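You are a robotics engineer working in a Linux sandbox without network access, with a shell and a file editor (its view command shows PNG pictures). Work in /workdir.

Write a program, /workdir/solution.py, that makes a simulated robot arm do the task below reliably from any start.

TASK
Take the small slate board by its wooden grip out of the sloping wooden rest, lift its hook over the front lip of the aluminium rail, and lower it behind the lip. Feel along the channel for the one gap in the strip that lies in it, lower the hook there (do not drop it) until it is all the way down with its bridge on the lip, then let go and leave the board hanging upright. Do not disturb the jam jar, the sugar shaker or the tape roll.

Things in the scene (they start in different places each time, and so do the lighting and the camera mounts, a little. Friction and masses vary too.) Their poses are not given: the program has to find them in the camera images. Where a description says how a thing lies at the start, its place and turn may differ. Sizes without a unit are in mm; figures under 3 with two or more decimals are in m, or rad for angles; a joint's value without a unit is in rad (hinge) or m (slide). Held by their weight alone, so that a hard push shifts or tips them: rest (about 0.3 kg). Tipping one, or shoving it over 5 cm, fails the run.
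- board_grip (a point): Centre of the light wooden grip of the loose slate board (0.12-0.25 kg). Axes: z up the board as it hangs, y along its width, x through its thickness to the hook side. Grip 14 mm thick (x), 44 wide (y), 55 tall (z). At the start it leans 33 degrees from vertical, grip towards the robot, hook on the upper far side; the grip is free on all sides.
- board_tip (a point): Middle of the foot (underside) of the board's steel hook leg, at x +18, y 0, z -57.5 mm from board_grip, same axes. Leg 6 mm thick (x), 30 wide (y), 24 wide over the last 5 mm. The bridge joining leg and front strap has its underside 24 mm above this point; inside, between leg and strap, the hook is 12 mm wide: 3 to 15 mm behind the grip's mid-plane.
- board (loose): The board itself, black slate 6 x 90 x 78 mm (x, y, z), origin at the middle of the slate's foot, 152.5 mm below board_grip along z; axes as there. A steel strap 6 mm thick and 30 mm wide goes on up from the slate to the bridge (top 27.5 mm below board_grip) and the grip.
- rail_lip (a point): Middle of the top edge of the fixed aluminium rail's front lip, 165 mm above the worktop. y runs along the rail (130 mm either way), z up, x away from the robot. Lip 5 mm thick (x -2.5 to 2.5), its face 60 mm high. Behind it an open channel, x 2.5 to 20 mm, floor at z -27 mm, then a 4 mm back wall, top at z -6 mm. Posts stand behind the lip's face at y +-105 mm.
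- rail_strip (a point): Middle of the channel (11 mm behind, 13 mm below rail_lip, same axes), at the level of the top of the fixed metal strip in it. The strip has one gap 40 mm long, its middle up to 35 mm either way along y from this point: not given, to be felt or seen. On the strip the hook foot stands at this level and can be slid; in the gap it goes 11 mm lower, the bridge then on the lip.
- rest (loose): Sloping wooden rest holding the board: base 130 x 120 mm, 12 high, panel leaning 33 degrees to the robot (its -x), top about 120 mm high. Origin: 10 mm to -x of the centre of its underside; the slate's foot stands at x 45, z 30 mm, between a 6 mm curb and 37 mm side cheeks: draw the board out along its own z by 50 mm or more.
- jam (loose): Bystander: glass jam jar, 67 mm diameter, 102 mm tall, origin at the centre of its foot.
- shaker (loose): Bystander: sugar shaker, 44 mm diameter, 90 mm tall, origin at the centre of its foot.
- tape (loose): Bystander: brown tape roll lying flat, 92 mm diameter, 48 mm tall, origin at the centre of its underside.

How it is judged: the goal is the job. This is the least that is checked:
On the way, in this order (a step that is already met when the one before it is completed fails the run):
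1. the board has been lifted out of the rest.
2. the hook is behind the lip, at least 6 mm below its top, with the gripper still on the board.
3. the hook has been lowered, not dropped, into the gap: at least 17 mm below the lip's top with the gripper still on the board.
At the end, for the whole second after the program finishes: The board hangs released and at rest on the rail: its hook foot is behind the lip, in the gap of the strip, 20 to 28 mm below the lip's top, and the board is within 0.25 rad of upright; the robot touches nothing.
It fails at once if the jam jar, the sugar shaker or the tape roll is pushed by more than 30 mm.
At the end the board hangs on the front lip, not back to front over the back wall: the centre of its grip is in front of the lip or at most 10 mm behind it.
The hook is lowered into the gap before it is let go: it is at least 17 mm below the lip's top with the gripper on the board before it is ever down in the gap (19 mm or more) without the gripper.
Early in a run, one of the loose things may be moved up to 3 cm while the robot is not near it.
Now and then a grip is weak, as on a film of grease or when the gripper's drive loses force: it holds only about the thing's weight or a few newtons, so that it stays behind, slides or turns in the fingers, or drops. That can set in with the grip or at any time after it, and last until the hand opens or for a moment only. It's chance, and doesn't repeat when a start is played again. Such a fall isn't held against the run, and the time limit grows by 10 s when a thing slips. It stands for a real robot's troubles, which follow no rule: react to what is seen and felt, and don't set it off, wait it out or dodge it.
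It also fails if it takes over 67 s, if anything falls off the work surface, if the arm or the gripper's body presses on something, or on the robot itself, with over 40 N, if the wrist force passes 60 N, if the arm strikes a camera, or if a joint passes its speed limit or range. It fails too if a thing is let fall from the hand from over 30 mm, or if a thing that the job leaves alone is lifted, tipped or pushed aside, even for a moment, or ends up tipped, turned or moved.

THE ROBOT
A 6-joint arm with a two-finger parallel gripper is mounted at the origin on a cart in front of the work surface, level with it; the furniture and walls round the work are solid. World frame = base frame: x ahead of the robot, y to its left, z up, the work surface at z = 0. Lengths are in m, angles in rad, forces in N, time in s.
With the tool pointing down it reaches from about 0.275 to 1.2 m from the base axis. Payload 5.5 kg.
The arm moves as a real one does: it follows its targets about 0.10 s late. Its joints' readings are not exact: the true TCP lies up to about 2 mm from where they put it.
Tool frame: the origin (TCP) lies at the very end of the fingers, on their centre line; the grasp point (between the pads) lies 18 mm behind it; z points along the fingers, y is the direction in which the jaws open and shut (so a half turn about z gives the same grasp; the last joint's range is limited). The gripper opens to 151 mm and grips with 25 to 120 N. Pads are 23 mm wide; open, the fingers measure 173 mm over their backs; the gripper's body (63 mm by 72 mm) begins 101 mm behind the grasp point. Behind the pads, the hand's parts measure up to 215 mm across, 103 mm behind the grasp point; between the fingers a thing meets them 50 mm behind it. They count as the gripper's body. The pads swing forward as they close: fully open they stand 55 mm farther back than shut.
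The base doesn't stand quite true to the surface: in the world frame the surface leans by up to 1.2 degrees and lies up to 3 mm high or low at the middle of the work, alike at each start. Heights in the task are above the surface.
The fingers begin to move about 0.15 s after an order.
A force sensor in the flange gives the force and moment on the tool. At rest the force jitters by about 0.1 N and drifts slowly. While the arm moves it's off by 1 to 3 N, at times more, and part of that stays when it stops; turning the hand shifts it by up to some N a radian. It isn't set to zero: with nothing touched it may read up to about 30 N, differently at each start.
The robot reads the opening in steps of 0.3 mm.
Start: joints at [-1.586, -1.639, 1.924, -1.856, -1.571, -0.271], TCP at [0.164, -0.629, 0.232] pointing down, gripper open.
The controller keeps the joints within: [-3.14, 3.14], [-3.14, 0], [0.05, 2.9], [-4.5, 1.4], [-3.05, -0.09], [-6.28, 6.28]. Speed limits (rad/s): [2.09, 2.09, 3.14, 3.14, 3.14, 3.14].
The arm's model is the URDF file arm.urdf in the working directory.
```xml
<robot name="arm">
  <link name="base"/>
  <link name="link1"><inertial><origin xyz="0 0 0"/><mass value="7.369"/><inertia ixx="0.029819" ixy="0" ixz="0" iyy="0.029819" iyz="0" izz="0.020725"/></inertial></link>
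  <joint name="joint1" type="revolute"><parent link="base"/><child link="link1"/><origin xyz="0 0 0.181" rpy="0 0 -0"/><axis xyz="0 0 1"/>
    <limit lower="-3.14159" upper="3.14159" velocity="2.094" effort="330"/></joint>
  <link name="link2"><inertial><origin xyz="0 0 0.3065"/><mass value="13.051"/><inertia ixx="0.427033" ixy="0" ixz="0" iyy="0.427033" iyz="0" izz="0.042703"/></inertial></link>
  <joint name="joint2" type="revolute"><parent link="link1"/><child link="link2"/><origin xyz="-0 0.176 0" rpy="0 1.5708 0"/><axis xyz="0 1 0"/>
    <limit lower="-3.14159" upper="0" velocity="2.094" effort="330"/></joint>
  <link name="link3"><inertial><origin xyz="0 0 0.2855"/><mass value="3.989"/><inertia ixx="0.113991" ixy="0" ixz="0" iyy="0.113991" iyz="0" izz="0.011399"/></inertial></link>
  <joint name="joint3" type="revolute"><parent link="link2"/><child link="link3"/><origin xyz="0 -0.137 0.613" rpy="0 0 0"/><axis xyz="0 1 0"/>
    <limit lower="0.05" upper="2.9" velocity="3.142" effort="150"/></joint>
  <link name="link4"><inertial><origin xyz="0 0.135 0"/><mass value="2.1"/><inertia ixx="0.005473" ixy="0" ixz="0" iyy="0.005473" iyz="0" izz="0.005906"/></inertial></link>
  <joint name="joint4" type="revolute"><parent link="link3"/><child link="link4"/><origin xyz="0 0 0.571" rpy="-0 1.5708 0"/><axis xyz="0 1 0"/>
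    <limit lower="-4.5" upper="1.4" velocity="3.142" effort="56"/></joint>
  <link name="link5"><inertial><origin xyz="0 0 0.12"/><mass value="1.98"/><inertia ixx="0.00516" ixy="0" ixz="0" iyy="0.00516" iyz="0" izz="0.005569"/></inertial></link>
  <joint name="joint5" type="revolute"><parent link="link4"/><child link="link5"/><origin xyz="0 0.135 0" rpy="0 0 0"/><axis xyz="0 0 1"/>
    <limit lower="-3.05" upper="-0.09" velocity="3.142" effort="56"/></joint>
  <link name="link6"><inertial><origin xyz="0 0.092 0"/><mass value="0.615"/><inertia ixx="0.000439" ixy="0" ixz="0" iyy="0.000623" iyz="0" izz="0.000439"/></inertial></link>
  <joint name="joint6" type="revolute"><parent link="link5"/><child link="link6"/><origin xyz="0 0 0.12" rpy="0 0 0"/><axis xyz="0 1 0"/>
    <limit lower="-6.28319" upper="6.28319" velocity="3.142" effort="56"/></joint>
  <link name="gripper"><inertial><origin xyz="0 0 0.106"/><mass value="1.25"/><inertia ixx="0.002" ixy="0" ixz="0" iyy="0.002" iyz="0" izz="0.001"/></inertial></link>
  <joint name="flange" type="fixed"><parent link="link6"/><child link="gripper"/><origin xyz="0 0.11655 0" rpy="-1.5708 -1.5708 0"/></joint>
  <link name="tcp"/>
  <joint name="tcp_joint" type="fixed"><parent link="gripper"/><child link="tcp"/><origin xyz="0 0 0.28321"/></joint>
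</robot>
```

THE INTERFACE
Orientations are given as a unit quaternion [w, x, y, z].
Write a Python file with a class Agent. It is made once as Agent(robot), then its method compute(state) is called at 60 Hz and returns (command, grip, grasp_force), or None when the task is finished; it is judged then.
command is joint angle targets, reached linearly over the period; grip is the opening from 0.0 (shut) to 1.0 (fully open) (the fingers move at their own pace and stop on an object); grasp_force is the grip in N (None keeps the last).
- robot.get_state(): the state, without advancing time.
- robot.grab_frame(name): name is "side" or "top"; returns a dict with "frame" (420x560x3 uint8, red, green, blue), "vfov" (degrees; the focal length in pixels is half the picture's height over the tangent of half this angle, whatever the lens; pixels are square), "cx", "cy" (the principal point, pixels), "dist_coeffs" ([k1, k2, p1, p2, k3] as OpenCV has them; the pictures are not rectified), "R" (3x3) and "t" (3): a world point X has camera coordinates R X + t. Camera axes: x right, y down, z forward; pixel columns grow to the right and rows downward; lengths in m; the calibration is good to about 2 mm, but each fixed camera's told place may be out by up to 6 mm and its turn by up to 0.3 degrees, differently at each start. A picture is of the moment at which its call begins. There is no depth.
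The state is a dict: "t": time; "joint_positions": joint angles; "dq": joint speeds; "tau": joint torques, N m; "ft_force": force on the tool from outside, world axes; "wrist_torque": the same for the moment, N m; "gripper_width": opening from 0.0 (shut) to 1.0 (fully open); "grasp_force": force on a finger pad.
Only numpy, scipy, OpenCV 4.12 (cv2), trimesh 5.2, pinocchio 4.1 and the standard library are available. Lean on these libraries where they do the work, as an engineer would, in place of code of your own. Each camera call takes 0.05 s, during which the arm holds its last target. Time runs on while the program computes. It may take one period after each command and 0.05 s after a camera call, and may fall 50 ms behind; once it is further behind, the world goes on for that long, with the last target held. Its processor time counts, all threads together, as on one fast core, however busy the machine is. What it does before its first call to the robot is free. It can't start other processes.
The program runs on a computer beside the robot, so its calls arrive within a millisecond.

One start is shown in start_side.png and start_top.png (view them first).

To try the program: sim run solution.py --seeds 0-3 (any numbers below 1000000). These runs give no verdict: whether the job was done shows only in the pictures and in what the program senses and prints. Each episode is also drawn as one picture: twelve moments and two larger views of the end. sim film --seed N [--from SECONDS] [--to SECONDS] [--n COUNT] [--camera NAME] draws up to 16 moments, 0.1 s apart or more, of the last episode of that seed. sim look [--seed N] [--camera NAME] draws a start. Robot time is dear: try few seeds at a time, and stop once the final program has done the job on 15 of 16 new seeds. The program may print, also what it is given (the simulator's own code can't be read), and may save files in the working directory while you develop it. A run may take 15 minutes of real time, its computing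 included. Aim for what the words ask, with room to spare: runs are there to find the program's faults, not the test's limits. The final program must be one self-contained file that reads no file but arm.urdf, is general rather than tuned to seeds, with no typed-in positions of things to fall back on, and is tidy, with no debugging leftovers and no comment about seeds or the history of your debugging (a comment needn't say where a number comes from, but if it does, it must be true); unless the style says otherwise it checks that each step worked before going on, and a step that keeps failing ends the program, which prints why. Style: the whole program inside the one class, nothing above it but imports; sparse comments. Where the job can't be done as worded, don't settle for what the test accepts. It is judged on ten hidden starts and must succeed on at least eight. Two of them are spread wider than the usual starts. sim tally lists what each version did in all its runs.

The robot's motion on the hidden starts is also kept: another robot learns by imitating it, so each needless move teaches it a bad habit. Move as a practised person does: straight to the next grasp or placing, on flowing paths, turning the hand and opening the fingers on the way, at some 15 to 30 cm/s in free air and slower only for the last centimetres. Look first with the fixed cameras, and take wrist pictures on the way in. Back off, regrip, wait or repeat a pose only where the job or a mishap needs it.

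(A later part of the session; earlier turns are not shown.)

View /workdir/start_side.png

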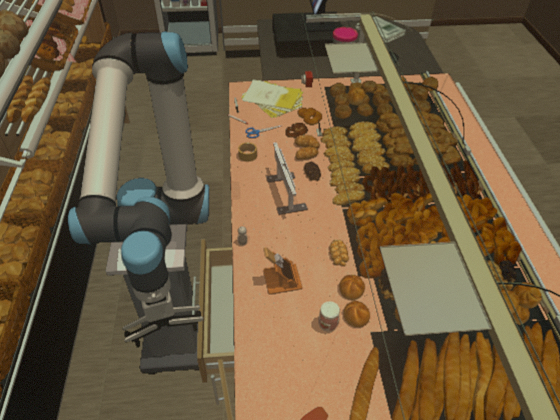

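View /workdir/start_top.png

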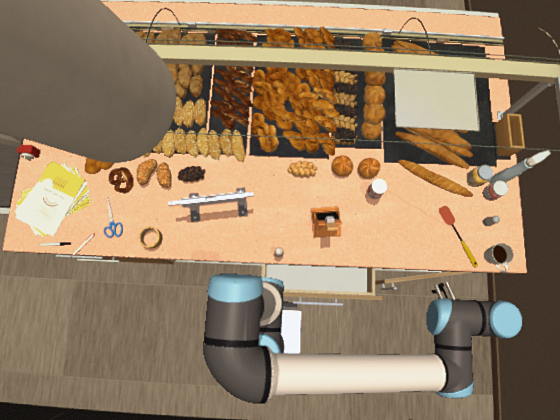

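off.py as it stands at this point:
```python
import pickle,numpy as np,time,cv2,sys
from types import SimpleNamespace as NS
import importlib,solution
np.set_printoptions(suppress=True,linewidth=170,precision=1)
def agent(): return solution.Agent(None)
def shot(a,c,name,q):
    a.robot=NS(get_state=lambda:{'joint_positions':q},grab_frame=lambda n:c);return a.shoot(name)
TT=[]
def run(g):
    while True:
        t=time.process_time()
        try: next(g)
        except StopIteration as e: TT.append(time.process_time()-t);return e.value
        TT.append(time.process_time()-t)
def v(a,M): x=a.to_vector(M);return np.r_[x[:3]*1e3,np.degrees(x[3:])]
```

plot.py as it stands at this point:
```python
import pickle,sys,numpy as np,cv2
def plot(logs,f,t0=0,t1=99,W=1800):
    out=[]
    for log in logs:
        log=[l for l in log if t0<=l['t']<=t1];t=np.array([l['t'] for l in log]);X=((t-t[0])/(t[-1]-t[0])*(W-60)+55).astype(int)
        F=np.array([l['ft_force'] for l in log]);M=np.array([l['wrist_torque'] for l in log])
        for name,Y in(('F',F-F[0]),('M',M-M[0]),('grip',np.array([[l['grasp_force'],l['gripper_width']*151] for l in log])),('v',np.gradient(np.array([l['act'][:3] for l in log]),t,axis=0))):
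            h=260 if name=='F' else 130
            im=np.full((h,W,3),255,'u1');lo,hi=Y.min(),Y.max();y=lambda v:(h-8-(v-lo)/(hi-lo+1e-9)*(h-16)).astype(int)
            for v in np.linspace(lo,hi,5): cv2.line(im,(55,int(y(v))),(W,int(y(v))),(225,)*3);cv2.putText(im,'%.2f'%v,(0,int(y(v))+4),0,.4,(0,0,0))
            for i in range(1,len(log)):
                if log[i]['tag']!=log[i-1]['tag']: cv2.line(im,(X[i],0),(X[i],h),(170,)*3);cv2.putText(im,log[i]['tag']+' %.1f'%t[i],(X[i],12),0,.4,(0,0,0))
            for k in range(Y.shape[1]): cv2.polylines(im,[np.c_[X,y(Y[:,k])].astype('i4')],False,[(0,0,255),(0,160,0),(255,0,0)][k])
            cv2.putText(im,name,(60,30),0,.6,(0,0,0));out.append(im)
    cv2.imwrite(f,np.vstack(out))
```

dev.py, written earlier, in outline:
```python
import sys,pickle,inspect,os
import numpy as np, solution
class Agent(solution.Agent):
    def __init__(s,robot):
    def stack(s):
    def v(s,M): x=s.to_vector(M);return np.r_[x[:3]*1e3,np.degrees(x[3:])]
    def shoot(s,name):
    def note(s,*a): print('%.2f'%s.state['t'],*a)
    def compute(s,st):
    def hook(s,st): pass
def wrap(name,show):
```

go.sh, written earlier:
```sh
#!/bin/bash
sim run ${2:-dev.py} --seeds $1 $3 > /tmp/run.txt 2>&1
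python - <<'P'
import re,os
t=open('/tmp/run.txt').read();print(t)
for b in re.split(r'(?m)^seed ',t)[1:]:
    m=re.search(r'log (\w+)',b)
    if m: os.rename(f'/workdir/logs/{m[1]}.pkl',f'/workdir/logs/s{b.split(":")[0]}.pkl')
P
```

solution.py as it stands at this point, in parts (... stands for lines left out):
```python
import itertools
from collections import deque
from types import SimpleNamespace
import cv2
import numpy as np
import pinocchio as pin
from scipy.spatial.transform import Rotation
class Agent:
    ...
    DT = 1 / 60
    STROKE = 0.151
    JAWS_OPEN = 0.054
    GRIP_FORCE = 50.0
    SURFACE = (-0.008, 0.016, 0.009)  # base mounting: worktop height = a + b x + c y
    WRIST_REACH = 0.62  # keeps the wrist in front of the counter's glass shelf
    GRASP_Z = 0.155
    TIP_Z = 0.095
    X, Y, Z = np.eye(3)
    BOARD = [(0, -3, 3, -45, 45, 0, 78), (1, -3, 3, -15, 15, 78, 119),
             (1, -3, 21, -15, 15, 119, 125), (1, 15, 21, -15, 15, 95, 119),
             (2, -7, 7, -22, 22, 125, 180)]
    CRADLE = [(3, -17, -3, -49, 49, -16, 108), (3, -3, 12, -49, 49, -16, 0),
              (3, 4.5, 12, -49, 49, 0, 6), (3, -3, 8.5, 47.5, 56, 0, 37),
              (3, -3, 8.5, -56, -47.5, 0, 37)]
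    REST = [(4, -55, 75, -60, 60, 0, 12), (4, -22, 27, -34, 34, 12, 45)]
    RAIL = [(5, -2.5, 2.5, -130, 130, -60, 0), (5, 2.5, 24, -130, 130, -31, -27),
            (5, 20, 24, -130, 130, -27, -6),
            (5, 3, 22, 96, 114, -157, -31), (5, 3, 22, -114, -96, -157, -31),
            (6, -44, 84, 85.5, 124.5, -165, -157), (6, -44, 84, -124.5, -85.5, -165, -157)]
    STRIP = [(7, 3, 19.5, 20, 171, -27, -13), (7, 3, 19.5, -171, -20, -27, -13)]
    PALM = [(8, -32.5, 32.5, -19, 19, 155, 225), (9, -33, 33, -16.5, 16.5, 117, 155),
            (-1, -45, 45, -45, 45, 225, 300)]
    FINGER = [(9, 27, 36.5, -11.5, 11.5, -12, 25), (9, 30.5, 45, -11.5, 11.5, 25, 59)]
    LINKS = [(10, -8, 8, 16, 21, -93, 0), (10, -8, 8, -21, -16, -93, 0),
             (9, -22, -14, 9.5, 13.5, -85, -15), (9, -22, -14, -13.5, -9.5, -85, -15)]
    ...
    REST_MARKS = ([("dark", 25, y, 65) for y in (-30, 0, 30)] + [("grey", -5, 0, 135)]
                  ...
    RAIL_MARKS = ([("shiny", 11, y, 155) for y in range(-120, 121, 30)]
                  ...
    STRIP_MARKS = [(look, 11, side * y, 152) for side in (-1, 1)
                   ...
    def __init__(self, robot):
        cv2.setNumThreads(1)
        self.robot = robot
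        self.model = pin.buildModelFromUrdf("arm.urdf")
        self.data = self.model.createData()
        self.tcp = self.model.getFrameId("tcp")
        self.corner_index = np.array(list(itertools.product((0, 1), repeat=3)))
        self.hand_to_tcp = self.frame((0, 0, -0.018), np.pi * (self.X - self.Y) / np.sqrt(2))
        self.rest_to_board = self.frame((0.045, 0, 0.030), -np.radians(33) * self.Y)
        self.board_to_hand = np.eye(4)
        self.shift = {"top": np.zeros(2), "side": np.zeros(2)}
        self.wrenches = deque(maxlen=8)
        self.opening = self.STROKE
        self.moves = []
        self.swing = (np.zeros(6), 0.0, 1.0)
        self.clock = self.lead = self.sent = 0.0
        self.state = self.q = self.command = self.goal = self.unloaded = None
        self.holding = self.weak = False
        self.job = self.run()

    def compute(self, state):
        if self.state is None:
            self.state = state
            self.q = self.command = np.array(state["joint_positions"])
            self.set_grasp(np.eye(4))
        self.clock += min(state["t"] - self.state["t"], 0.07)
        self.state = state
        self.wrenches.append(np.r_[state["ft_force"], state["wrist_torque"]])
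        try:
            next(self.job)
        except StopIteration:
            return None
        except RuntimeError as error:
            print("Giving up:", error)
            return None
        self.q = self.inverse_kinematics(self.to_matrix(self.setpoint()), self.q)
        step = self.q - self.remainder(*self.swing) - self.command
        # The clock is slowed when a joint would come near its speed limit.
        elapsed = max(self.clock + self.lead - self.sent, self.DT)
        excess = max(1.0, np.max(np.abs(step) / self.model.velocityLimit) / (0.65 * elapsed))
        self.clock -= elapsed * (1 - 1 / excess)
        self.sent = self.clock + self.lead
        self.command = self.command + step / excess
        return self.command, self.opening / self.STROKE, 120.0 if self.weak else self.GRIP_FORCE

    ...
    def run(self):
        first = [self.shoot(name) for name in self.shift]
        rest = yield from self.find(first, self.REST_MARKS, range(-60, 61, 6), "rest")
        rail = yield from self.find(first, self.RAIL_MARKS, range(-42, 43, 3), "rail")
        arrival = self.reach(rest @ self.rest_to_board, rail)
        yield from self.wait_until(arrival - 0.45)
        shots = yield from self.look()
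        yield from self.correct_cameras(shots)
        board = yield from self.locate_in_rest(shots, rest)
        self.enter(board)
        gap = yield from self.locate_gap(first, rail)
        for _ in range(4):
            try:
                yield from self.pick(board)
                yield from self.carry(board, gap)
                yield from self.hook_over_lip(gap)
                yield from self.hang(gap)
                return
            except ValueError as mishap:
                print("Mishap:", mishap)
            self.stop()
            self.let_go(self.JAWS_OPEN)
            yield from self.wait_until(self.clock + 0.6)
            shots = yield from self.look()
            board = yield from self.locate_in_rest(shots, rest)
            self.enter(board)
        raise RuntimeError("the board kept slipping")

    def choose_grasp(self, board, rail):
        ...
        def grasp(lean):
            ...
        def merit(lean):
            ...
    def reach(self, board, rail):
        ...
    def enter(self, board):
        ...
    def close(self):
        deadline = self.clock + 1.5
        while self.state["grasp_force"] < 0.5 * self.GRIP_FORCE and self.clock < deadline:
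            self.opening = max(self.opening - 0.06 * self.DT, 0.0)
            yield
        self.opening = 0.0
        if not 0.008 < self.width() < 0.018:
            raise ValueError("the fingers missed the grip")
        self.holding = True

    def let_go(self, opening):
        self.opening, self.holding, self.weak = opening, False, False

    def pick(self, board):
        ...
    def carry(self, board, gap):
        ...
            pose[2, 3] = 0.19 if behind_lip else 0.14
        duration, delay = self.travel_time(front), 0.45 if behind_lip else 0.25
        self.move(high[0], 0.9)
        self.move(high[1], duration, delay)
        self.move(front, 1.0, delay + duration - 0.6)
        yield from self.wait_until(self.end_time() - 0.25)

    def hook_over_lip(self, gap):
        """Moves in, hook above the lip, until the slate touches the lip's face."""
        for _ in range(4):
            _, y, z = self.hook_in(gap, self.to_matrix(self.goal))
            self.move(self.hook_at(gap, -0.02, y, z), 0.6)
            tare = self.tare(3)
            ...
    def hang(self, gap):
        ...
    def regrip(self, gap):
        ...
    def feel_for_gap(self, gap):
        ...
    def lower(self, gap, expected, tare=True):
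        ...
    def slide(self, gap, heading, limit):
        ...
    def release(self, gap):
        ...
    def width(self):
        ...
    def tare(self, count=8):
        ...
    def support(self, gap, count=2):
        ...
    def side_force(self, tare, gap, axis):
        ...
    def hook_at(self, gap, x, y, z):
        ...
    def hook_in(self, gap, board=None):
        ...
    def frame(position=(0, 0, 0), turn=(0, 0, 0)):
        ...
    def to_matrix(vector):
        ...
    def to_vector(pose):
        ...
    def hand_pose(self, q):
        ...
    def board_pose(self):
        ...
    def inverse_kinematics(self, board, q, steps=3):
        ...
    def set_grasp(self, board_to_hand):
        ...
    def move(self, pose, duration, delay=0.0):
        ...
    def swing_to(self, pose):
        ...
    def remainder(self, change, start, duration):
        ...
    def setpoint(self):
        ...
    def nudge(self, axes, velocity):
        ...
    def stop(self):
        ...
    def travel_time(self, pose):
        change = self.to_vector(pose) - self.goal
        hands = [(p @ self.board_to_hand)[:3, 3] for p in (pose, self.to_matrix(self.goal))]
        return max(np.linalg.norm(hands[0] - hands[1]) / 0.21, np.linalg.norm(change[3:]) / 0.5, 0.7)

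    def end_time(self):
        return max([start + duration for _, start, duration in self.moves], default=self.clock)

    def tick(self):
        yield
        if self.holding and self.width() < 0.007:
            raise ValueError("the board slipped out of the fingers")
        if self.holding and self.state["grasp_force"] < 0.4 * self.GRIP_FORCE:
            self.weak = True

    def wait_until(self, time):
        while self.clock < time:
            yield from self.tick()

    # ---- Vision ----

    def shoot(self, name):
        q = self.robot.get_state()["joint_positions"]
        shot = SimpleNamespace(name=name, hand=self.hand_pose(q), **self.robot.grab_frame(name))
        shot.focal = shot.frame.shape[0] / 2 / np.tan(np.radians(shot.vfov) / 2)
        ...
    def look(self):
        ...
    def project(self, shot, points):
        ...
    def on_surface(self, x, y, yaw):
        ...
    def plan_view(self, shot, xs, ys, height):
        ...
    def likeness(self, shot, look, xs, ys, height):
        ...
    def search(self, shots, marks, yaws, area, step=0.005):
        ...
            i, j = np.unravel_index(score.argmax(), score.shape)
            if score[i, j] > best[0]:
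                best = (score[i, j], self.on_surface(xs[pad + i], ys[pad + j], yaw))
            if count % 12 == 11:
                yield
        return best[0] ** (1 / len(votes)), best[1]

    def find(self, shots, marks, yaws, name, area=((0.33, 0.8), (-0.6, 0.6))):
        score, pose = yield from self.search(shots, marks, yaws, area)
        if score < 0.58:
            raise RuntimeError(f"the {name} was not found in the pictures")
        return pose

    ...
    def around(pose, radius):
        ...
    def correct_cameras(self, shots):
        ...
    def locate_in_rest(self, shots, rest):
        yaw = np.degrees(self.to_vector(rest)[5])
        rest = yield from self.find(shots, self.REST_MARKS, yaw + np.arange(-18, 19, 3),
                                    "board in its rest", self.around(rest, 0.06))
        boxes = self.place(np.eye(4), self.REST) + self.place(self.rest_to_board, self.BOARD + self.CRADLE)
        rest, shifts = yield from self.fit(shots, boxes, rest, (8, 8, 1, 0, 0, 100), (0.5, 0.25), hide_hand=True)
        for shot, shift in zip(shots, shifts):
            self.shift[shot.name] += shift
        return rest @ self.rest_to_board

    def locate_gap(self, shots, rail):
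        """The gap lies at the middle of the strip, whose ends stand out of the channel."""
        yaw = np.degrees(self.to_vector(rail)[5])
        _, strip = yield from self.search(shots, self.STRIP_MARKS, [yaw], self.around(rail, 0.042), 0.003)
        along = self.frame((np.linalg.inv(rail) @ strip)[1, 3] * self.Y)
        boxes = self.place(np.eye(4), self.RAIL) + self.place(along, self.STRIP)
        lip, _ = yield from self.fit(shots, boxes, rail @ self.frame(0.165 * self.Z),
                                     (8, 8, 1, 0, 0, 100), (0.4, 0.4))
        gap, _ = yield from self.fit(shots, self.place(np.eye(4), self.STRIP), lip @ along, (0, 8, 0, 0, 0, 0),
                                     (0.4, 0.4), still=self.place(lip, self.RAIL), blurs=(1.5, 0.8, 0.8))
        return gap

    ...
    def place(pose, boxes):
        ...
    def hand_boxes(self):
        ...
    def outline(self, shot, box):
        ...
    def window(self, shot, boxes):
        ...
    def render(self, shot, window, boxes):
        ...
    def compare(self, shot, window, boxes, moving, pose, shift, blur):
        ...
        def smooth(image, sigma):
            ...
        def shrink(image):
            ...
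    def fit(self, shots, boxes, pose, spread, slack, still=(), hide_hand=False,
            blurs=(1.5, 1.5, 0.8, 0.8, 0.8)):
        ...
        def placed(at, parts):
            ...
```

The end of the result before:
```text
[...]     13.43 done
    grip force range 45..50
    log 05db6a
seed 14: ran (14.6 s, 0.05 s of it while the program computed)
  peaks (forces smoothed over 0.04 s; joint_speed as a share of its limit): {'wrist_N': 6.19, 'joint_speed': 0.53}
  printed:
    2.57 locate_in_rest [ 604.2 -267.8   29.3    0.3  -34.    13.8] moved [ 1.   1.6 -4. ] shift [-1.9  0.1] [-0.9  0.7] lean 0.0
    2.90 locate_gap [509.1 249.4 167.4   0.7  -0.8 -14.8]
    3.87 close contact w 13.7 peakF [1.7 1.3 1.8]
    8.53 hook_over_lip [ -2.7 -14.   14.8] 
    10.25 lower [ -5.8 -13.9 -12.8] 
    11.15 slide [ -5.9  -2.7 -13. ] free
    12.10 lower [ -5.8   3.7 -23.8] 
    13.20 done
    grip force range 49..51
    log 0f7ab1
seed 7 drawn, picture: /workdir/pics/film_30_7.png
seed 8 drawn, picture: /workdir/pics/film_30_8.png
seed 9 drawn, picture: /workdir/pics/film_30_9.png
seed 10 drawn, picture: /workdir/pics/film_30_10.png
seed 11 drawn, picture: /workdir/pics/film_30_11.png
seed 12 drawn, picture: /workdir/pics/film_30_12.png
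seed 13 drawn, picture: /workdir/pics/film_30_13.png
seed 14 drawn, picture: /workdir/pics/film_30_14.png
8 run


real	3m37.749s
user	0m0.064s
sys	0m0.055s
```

```bash
cd /workdir; cat > t4.py <<'E'
from off import *
CE=pickle.load(open('camerr.pkl','rb'));ims=[]
for s in range(7,15):
    log,shots,info=pickle.load(open(f'logs/s{s}.pkl','rb'));a=agent();a.shift=info[0][5]
    sh=[shot(a,c,n,q) for t,n,q,c in shots];gap=info[1][2];B=info[0][2]
    _,rail=run(a.search(sh[:2],a.RAIL_MARKS,range(-42,43,3),((.33,.8),(-.6,.6))));lip=gap@a.frame((0,(np.linalg.inv(gap)@rail)[1,3],0))
    o=[]
    for h in sh[:2]:
        g,_=run(a.fit([h],a.place(np.eye(4),a.STRIP),gap,(3,8,0,0,0,0),[.01],still=a.place(lip,a.RAIL),blurs=[1.5]*4+[.8]*4));o.append(v(a,np.linalg.inv(gap)@g)[:2])
    boxes=a.place(np.eye(4),a.REST)+a.place(a.rest_to_board,a.BOARD+a.CRADLE);rest=B@np.linalg.inv(a.rest_to_board)
    for h in sh[:4]:
        r,_=run(a.fit([h],boxes,rest,(8,8,0,0,0,100),[.01],hide_hand=True));o.append(v(a,np.linalg.inv(rest)@r)[[0,1,5]])
    S=[l for l in log if l['tag']=='slide'];edge=a.hook_in(gap,[i for i in info if i[1]=='slide'][0][3])[1]*1e3
    print(s,'edge err %.1f'%(edge+6.7),*o)
    if s in(10,12,13): print((np.array([l['ft_force'][2] for l in S[::3]])-log[log.index(S[0]) if 0 else [i for i,l in enumerate(log) if l is S[0]][0]-30]['ft_force'][2]))
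    if s in(10,12,13,8):
      r=[]
      for h in sh[:2]:
        X,Y=np.meshgrid(np.arange(50,-40,-.5),np.arange(-220,220,.25),indexing='ij');P=np.stack([X,Y,0*X-13],-1)/1e3@gap[:3,:3].T+gap[:3,3]
        im=cv2.remap(h.frame,a.project(h,P).astype('f4'),None,cv2.INTER_CUBIC)
        for y in(-171,-20,20,171): im[::3,int((y+220)*4)]=(0,0,255)
        ims.append(im)
cv2.imwrite('/tmp/A.png',np.vstack(ims)[...,::-1])
E
OMP_NUM_THREADS=1 python t4.py
```

View /tmp/A.png

```text
7 edge err 1.9 [-0.7 -0.3] [ 1.4 -0.7] [ 0.4  0.1 -0.1] [ 0.5 -0.2  0. ] [ 0.1  0.1 -0.1] [ 0.4 -0.3  0.1]
8 edge err -0.2 [0.8 1.2] [0.3 2.1] [-0.1  0.3  0.2] [-0.   0.1 -0.3] [-0.1  0.4  0.2] [ 0.1  0.1 -0.4]
9 edge err 2.6 [1.1 3.2] [0.  0.3] [-0.3  0.1 -0. ] [-0.2  0.6  0.4] [-0.3  0.1 -0. ] [-0.1  0.6  0.4]
10 edge err 6.3 [-0.2  6.5] [1.  2.2] [-1.4 -0.3 -0.2] [ 0.9 -0.4 -0.1] [-1.5 -0.2 -0.2] [ 0.8 -0.5 -0.1]
[4.1 3.7 3.7 3.2 3.  3.2 2.9 3.5 3.6 2.9 3.1 3.1 3.1 2.7 3.3 3.2 2.9 2.7 2.5 2.9 2.  0.1]
11 edge err 2.1 [ 1.9 -2.2] [-1.   0.5] [ 0.1  0.2 -0.1] [-0.1  0.   0.1] [ 0.1  0.3 -0.1] [-0.1  0.1  0.2]
12 edge err 7.7 [2.5 6.6] [-1.1  5.2] [ 0.1 -0.1 -0.2] [ 0.  -0.3  0.1] [ 0.1 -0.1 -0.2] [-0.1 -0.2  0.1]
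[ 2.7  2.3  3.1  3.4  3.   3.1  3.   2.6  2.5  2.8  2.8  2.8  2.6  2.3  2.3  2.8  2.6  2.3  2.5  1.9  2.2  1.9  1.5 -0.4]
13 edge err 6.1 [0.  3.2] [0.2 2.5] [ 0.1  0.3 -0. ] [-0.3  0.1 -0.1] [0.1 0.3 0. ] [-0.4  0.1 -0.1]
[3.5 3.3 2.6 2.2 2.1 2.5 2.3 2.  1.9 2.2 1.7 1.2 1.5 1.3 1.8 1.3 1.3 1.5 1.2 1.1 1.3]
14 edge err 4.0 [-1.2 -3.1] [1.5 3.3] [ 0.  -0.1  0. ] [0.2 0.2 0.1] [ 0.  -0.1  0. ] [0.  0.1 0. ]
```

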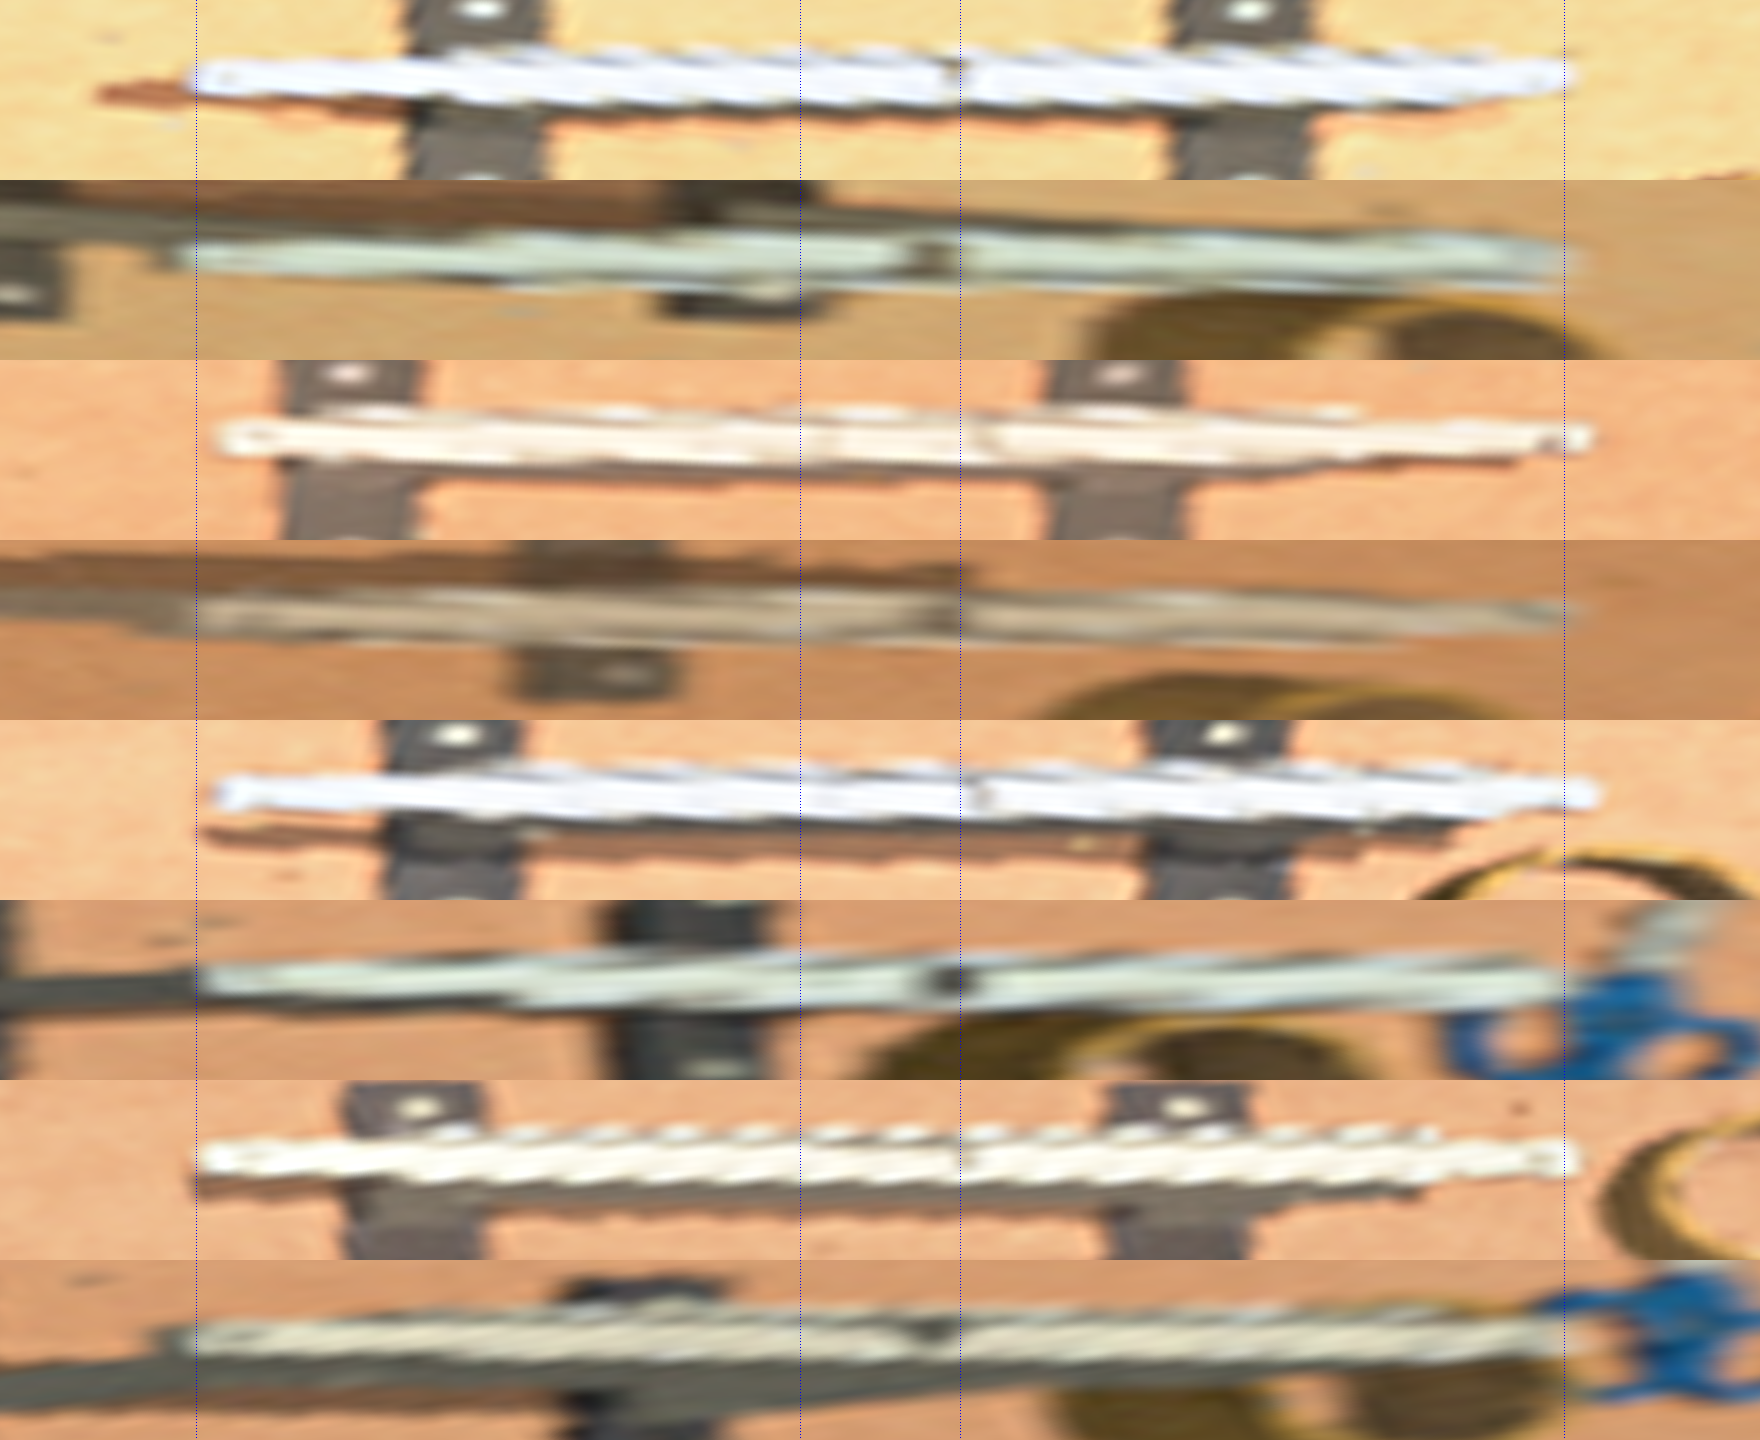

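```bash
cd /workdir; python - <<'E'
from plot import *
D={k:pickle.load(open(f'logs/s{k}.pkl','rb')) for k in (12,13)}
plot([D[k][0] for k in(13,12)],'/tmp/A.png',3.8,20)
s=open('solution.py').read()
def rep(a,b):
    global s
    assert s.count(a)==1,a;s=s.replace(a,b)
rep("self.search(shots, self.STRIP_MARKS","self.search(shots[:1], self.STRIP_MARKS")
rep("(0.4, 0.4), still=self.place(lip, self.RAIL), blurs=(1.5, 0.8, 0.8))","(0.2, 0.4), still=self.place(lip, self.RAIL), blurs=[1.5] * 5 + [0.8] * 2)")
open('solution.py','w').write(s)
E
OMP_NUM_THREADS=1 python t3.py "range(2,15)"
```

View /tmp/A.png

```text
2 0.93 0.86 0.93 0.40 [-0.3 -0.8  0.8 -2.3] [-0.1 -0.1] [ 1.7 -0.3 -0.4  0.1] final [ -8.6  -0.4 -20.7] maxT 17
3 0.95 0.91 0.96 0.42 [ 1.4 -0.   1.2  1.1] [-0.2 -0. ] [ 3.7  0.1 -0.3  1.4] final [ -6.2   0.7 -21.1] maxT 24
4 0.93 0.91 0.92 0.38 [-1.  -0.1 -1.6  0. ] [0.2 1.8] [ 3.3 -1.   0.9  0.2] final [-10.2  -2.1 -14.4] maxT 16
5 0.93 0.88 0.91 0.46 [ 0.  -0.2 -1.3 -1.3] [-0.1  1. ] [ 1.  -0.7  0.3  0.8] final [-10.2  -0.5 -23.8] maxT 13
6 0.94 0.83 0.93 0.42 [ 0.4 -0.4  1.7 -1.7] [-0.1  0. ] [ 2.4  1.   0.3 -0.2] final [ -4.3  -1.4 -20.6] maxT 15
7 0.93 0.86 0.88 0.44 [-0.1 -0.1 -1.8 -0.8] [-0.4 -0.1] [ 0.  -0.2 -0.8  0.4] final [ -6.3   0.1 -21.4] maxT 11
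8 0.93 0.88 0.95 0.42 [0.3 0.5 0.1 1.8] [-0.1  0.1] [ 3.2 -0.5  0.2 -0.2] final [ -8.3  -0.4 -14.5] maxT 8
9 0.83 0.68 0.92 0.42 [-0.4 -1.3 -2.6 -1.4] [ 0.2 -0. ] [ 4.2  0.4  0.6 -0.3] final [ -8.   -0.6 -24. ] maxT 9
10 0.87 0.83 0.87 0.28 [ 0.1 -1.5 -1.4 -3.2] [-1.   1.4] [2.8 1.2 0.8 1. ] final [ -7.3   0.6 -22.4] maxT 13
11 0.91 0.88 0.92 0.30 [ 0.1  2.6 -0.2 -0.9] [-0.2 -0.1] [ 2.2  2.1 -1.1  0.8] final [ -6.7   0.5 -22.3] maxT 13
12 0.92 0.85 0.93 0.37 [-1.5  0.  -2.1 -0.3] [0.2 0. ] [ 2.6  0.8 -0.3  4.5] final [ -6.8   4.3 -19.8] maxT 24
13 0.87 0.82 0.93 0.37 [-0.7 -0.8 -1.9 -1. ] [-0.2 -0. ] [ 2.5 -0.6  0.8  3.1] final [ -4.1   2.5 -20.8] maxT 11
14 0.92 0.89 0.94 0.42 [-2.   0.1 -0.9  0.7] [ 0.1 -0. ] [2.6 2.5 0.5 2.4] final [ -2.    2.2 -11.6] maxT 10
[2.5 0.4 0.1 1.1] [1.1 1.1 0.6 1.4]
```

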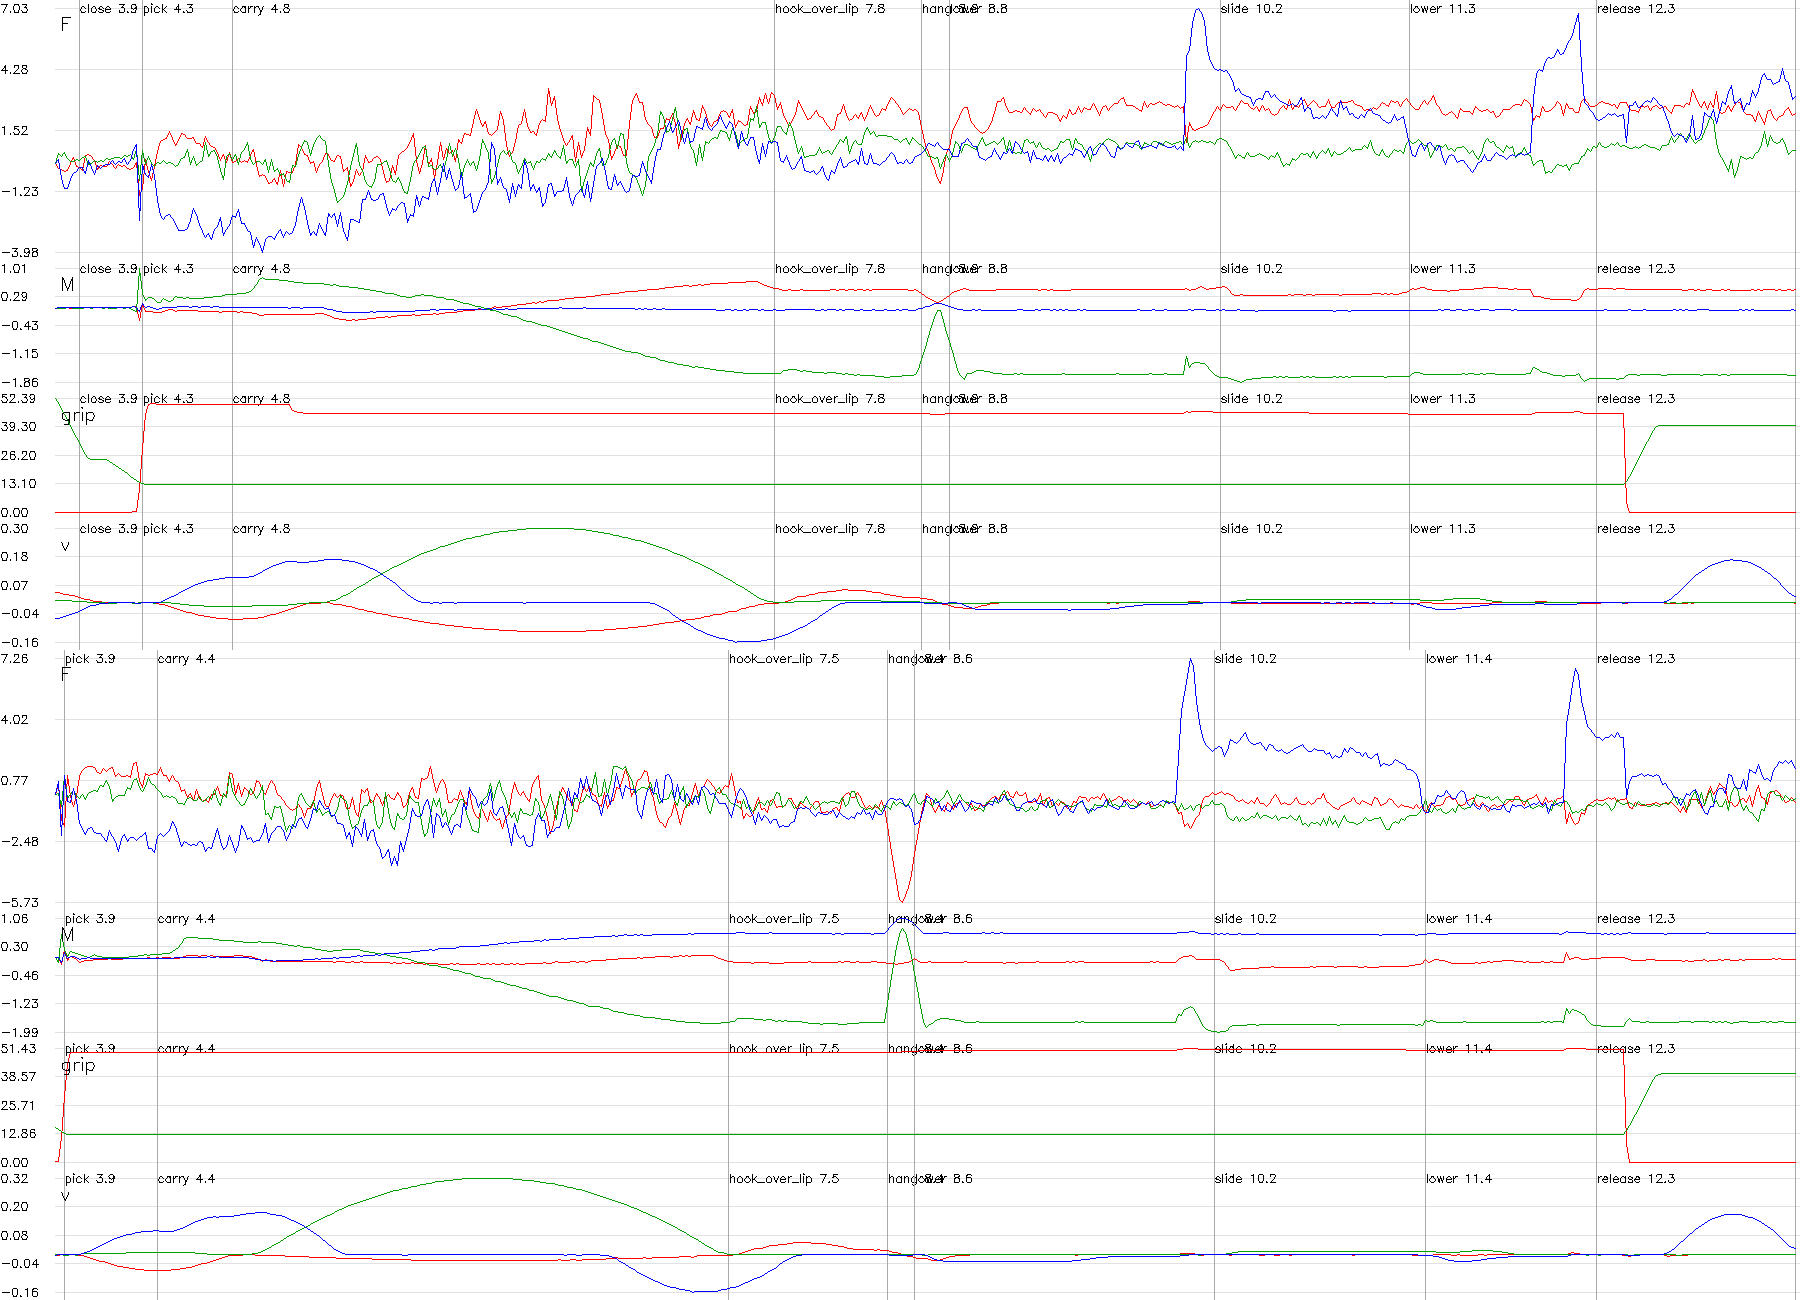

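```bash
cd /workdir; python - <<'E'
s=open('solution.py').read()
def rep(a,b):
    global s
    assert s.count(a)==1,a;s=s.replace(a,b)
rep("120.0 if self.weak else self.GRIP_FORCE","self.force")
rep("        self.holding = self.weak = False\n","        self.force, self.gripped_at, self.weak = self.GRIP_FORCE, None, False\n")
rep("        self.holding = True\n","        self.gripped_at = self.clock\n")
rep("self.opening, self.holding, self.weak = opening, False, False","self.opening, self.force = opening, self.GRIP_FORCE\n        self.gripped_at, self.weak = None, False")
i=s.index("    def tick");j=s.index("    def wait_until")
s=s[:i]+'''    def tick(self):
        """Lets one period pass, watching the grip and tightening it if it sags."""
        yield
        if self.gripped_at is None or self.clock < self.gripped_at + 0.08:
            return
        if self.width() < 0.007:
            raise ValueError("the board slipped out of the fingers")
        if self.state["grasp_force"] < 0.94 * self.GRIP_FORCE:
            self.force = 120.0
        self.weak |= self.state["grasp_force"] < 0.4 * self.GRIP_FORCE

'''+s[j:]
rep('''name, area=((0.33, 0.8), (-0.6, 0.6))):''','''name, area=((0.33, 0.8), (-0.6, 0.6)), least=0.4):''')
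rep("score < 0.58","score < least")
rep('self.around(rest, 0.06))','self.around(rest, 0.06), 0.6)')
open('solution.py','w').write(s)
E
cat > fault.py <<'E'
import sys,json
sys.path.insert(0,'/workdir')
import dev,numpy as np
class Agent(dev.Agent):
    def hook(s,st):
        if not s.log:
            s.f=json.load(open('/workdir/faults.json')).get('%06x'%int(abs(st['ft_force'][0])*1e5),{});print('FAULT',s.f);s.t0=None;s.over=False
        elif s.t0 is None and s.log[-1]['tag']==s.f.get('tag'): s.t0=st['t']+s.f.get('dt',0)
    def compute(s,st):
        o=super().compute(st)
        if o and s.t0 is not None and not s.over and st['t']>=s.t0:
            if st['t']>s.t0+s.f.get('dur',99) or s.opening>0: s.over=True
            else: o=(o[0],s.f['w']/151,o[2])
        return o
    def locate_gap(s,*a):
        g=yield from super().locate_gap(*a)
        return g@s.frame((0,s.f.get('dy',0),0))
E
cat > faults.json <<'E'
{"06b36a":{"dy":0.014},"007047":{"dy":0.026},"0c8a31":{"tag":"carry","dt":0.6,"w":18},"07f888":{"tag":"carry","dt":1.5,"w":18},"0999f0":{"tag":"hook_over_lip","dt":0.0,"w":18},"12c063":{"tag":"lower","dt":0.3,"w":13.6},"05db6a":{"tag":"carry","dt":1.0,"w":13.3},"0f7ab1":{"tag":"slide","dt":0.0,"w":13.7}}
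E
sed -i 's/"w":18/"w":18,"dur":0.35/g' faults.json; time ./go.sh 7-14 fault.py
```

```text
seed 7: ran (16.14 s, 0.12 s of it while the program computed)
  peaks (forces smoothed over 0.04 s; joint_speed as a share of its limit): {'wrist_N': 8.21, 'joint_speed': 0.4}
  printed:
    FAULT {'dy': 0.014}
    3.46 locate_in_rest [ 508.  -130.6   28.6    1.   -33.7  -21.1] moved [ 1.3 -4.5  3.4] shift [-0.5 -0.2] [-1.8 -0.7] lean -30.0
    3.92 locate_gap [522.4 251.4 167.6   0.6  -0.8  -7.4]
    4.78 close contact w 18.6 peakF [1.5 1.8 2.6]
    8.43 hook_over_lip [ -5.3 -14.   14.8] 
    11.68 lower [ -8.5 -14.  -25.1] 
    12.26 slide [ -8.6  -7.2 -25.1] wall
    13.24 slide [ -8.5 -18.1 -25.1] wall
    14.74 done
    grip force range 49..52
    log 06b36a
seed 8: ran (17.48 s)
  peaks (forces smoothed over 0.04 s; joint_speed as a share of its limit): {'wrist_N': 5.32, 'joint_speed': 0.64}
  printed:
    FAULT {'dy': 0.026}
    2.82 locate_in_rest [ 581.1 -177.3   29.7    0.2  -34.    19.8] moved [-0.7  7.6  1.9] shift [0.2 0.6] [0.1 1.9] lean 0.0
    3.28 locate_gap [450.1 179.  166.    0.6  -0.8  -8.4]
    4.17 close contact w 13.7 peakF [1.5 1.  2.1]
    8.08 hook_over_lip [ -5.7 -14.   14.8] 
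    9.85 lower [ -8.8 -13.9 -13.3] 
    11.67 slide [ -8.9  10.1 -13.2] end
    11.90 lower [ -8.8  11.4 -13.3] 
    14.05 slide [ -9.1 -17.3 -13.5] free
    14.98 lower [ -8.8 -23.6 -24.1] 
    16.08 done
    grip force range 49..52
    log 007047
seed 9: ran (8.46 s, 0.14 s of it while the program computed)
  peaks (forces smoothed over 0.04 s; joint_speed as a share of its limit): {'wrist_N': 4.92, 'joint_speed': 0.45}
  printed:
    FAULT {'tag': 'carry', 'dt': 0.6, 'w': 18, 'dur': 0.35}
    3.14 locate_in_rest [ 674.7 -242.5   30.9    0.5  -34.     4.5] moved [ 0.4 -5.9 -1.2] shift [-0.1 -1.3] [-2.6 -1.5] lean 0.0
    3.61 locate_gap [578.  112.  167.4   0.7  -0.8 -15. ]
    4.47 close contact w 14.5 peakF [1.5 1.1 1.7]
    Mishap: the board slipped out of the fingers
    Giving up: the board in its rest was not found in the pictures
    7.06 done
    grip force range 0..49
    log 0c8a31
seed 10: ran (8.9 s, 0.08 s of it while the program computed)
  peaks (forces smoothed over 0.04 s; joint_speed as a share of its limit): {'wrist_N': 5.58, 'joint_speed': 0.37}
  printed:
    FAULT {'tag': 'carry', 'dt': 1.5, 'w': 18, 'dur': 0.35}
    2.65 locate_in_rest [ 596.2 -398.3   27.     1.2  -33.4  -37.5] moved [ 0.6 -6.1 -0.8] shift [-0.9 -0.1] [-1.1 -3. ] lean 0.0
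    3.20 locate_gap [481.3 201.5 166.4   0.6  -0.9  -5.7]
    4.02 close contact w 13.7 peakF [1.7 1.6 4.6]
    Mishap: the board slipped out of the fingers
    Giving up: the board in its rest was not found in the pictures
    7.50 done
    grip force range 0..50
    log 07f888
seed 11: ran (16.37 s, 0.07 s of it while the program computed)
  peaks (forces smoothed over 0.04 s; joint_speed as a share of its limit): {'wrist_N': 13.5, 'joint_speed': 0.59}
  printed:
    FAULT {'tag': 'lower', 'dt': 0.3, 'w': 13.6}
    2.88 locate_in_rest [ 489.2 -229.3   27.6    1.1  -33.5  -30.5] moved [ 5.7 -1.6 -5.9] shift [-0.1  2.5] [-0.2 -0.8] lean 35.0
    3.35 locate_gap [492.  258.9 167.5   0.5  -0.9   0.5]
    4.22 close contact w 14.5 peakF [1.7 1.1 3.4]
    8.10 hook_over_lip [ -3.1 -14.   14.8] 
    Mishap: the grip gives way on the rail
    11.60 close contact w 14.5 peakF [1.3 1.  6.3]
    12.35 lower [ -5.8 -13.9 -15.6] 
    12.70 slide [ -6.3 -10.4 -15.7] free
    12.97 lower [ -6.1  -7.4 -16.4] 
    13.17 slide [ -6.4  -2.9 -16.8] free
    13.78 lower [ -6.1   3.8 -24.2] 
    14.90 done
    grip force range 11..52
    log 12c063
seed 12: ran (10.45 s)
  peaks (forces smoothed over 0.04 s; joint_speed as a share of its limit): {'wrist_N': 5.09, 'joint_speed': 0.61}
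  printed:
    FAULT {'tag': 'hook_over_lip', 'dt': 0.0, 'w': 18, 'dur': 0.35}
    2.50 locate_in_rest [ 518.1 -283.8   27.9    0.8  -33.8  -10.4] moved [ 4.3 -5.7 -4. ] shift [-1.3  0.1] [-2.1 -0.3] lean 5.0
    2.97 locate_gap [473.1 289.8 167.2   0.5  -0.9   1.2]
    3.85 close contact w 13.7 peakF [1.6 1.7 2.6]
    Mishap: the board slipped out of the fingers
    Giving up: the board in its rest was not found in the pictures
    9.05 done
    grip force range 0..49
    log 0999f0
seed 13: ran (18.07 s, 0.07 s of it while the program computed)
  peaks (forces smoothed over 0.04 s; joint_speed as a share of its limit): {'wrist_N': 13.31, 'joint_speed': 0.45}
  printed:
    FAULT {'tag': 'carry', 'dt': 1.0, 'w': 13.3}
    3.00 locate_in_rest [ 671.5 -217.2   30.6    0.4  -34.    12.4] moved [-1.9 -1.7 -5.4] shift [-0.9 -0.9] [-1.9 -0.9] lean 0.0
    3.47 locate_gap [481.8 269.8 167.1   0.3  -1.   10.6]
    4.28 close contact w 13.7 peakF [1.4 1.3 2.6]
    8.63 hook_over_lip [ -5.5 -14.   14.7] 
    Mishap: the grip gives way on the rail
    11.92 close contact w 14.5 peakF [2. 1. 5.]
    12.67 lower [ -8.2 -13.8 -15.6] 
    13.00 slide [ -8.7 -10.6 -15.8] free
    13.48 lower [ -8.3  -4.6 -21.8] 
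    14.00 slide [ -8.5   1.4 -21.6] wall
    15.13 slide [ -8.5 -11.4 -21.7] wall
    16.67 done
    grip force range 18..52
    log 05db6a
seed 14: ran (22.43 s)
  peaks (forces smoothed over 0.04 s; joint_speed as a share of its limit): {'wrist_N': 27.84, 'joint_speed': 0.53}
  printed:
    FAULT {'tag': 'slide', 'dt': 0.0, 'w': 13.7}
    2.57 locate_in_rest [ 604.2 -267.8   29.3    0.3  -34.    13.8] moved [ 1.   1.6 -4. ] shift [-1.9  0.1] [-0.9  0.7] lean 0.0
    3.03 locate_gap [509.4 250.9 167.4   0.7  -0.8 -14.8]
    3.87 close contact w 13.7 peakF [1.7 1.3 1.7]
    8.55 hook_over_lip [ -2.7 -14.   14.9] 
    Mishap: the grip gives way on the rail
    11.37 close contact w 14.5 peakF [1.6 0.8 7.2]
    Mishap: the grip gives way on the rail
    13.98 close contact w 14.5 peakF [1.9 0.9 6. ]
    14.73 lower [ -5.4 -13.6 -15.6] 
    14.93 slide [ -5.8 -12.4 -15.8] end
    Mishap: the grip gives way on the rail
    16.82 close contact w 20.3 peakF [0.8 0.3 4.2]
    17.57 lower [ -5.4 -10.9 -15.7] 
    18.10 slide [ -5.6  -4.9 -15.7] wall
    18.32 slide [ -5.8  -5.4 -15.6] free
    18.58 lower [ -5.2  -8.  -15.8] 
    18.80 slide [ -5.2 -12.7 -15.8] free
    19.07 lower [ -4.9 -15.9 -15.8] 
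    19.28 slide [ -5.2 -20.  -15.9] free
    19.55 lower [ -5.  -23.2 -16.1] 
    19.77 slide [ -5.3 -28.1 -16.4] free
    20.02 lower [ -5.2 -31.  -16.7] 
    20.20 slide [ -5.4 -35.3 -17. ] end
    20.62 lower [ -5.1 -37.1 -17.8] 
    20.83 slide [ -5.1 -35.8 -17.8] wall
    20.83 slide [ -5.1 -35.8 -17.8] end
    21.03 lower [ -5.1 -34.9 -17.6] 
    Giving up: the gap was not found
    21.03 done
    grip force range 1..127
    log 0f7ab1
seed 7 drawn, picture: /workdir/pics/film_38_7.png
seed 8 drawn, picture: /workdir/pics/film_38_8.png
seed 9 drawn, picture: /workdir/pics/film_38_9.png
seed 10 drawn, picture: /workdir/pics/film_38_10.png
seed 11 drawn, picture: /workdir/pics/film_38_11.png
seed 12 drawn, picture: /workdir/pics/film_38_12.png
seed 13 drawn, picture: /workdir/pics/film_38_13.png
seed 14 drawn, picture: /workdir/pics/film_38_14.png
8 run


real	2m24.172s
user	0m0.093s
sys	0m0.172s
```

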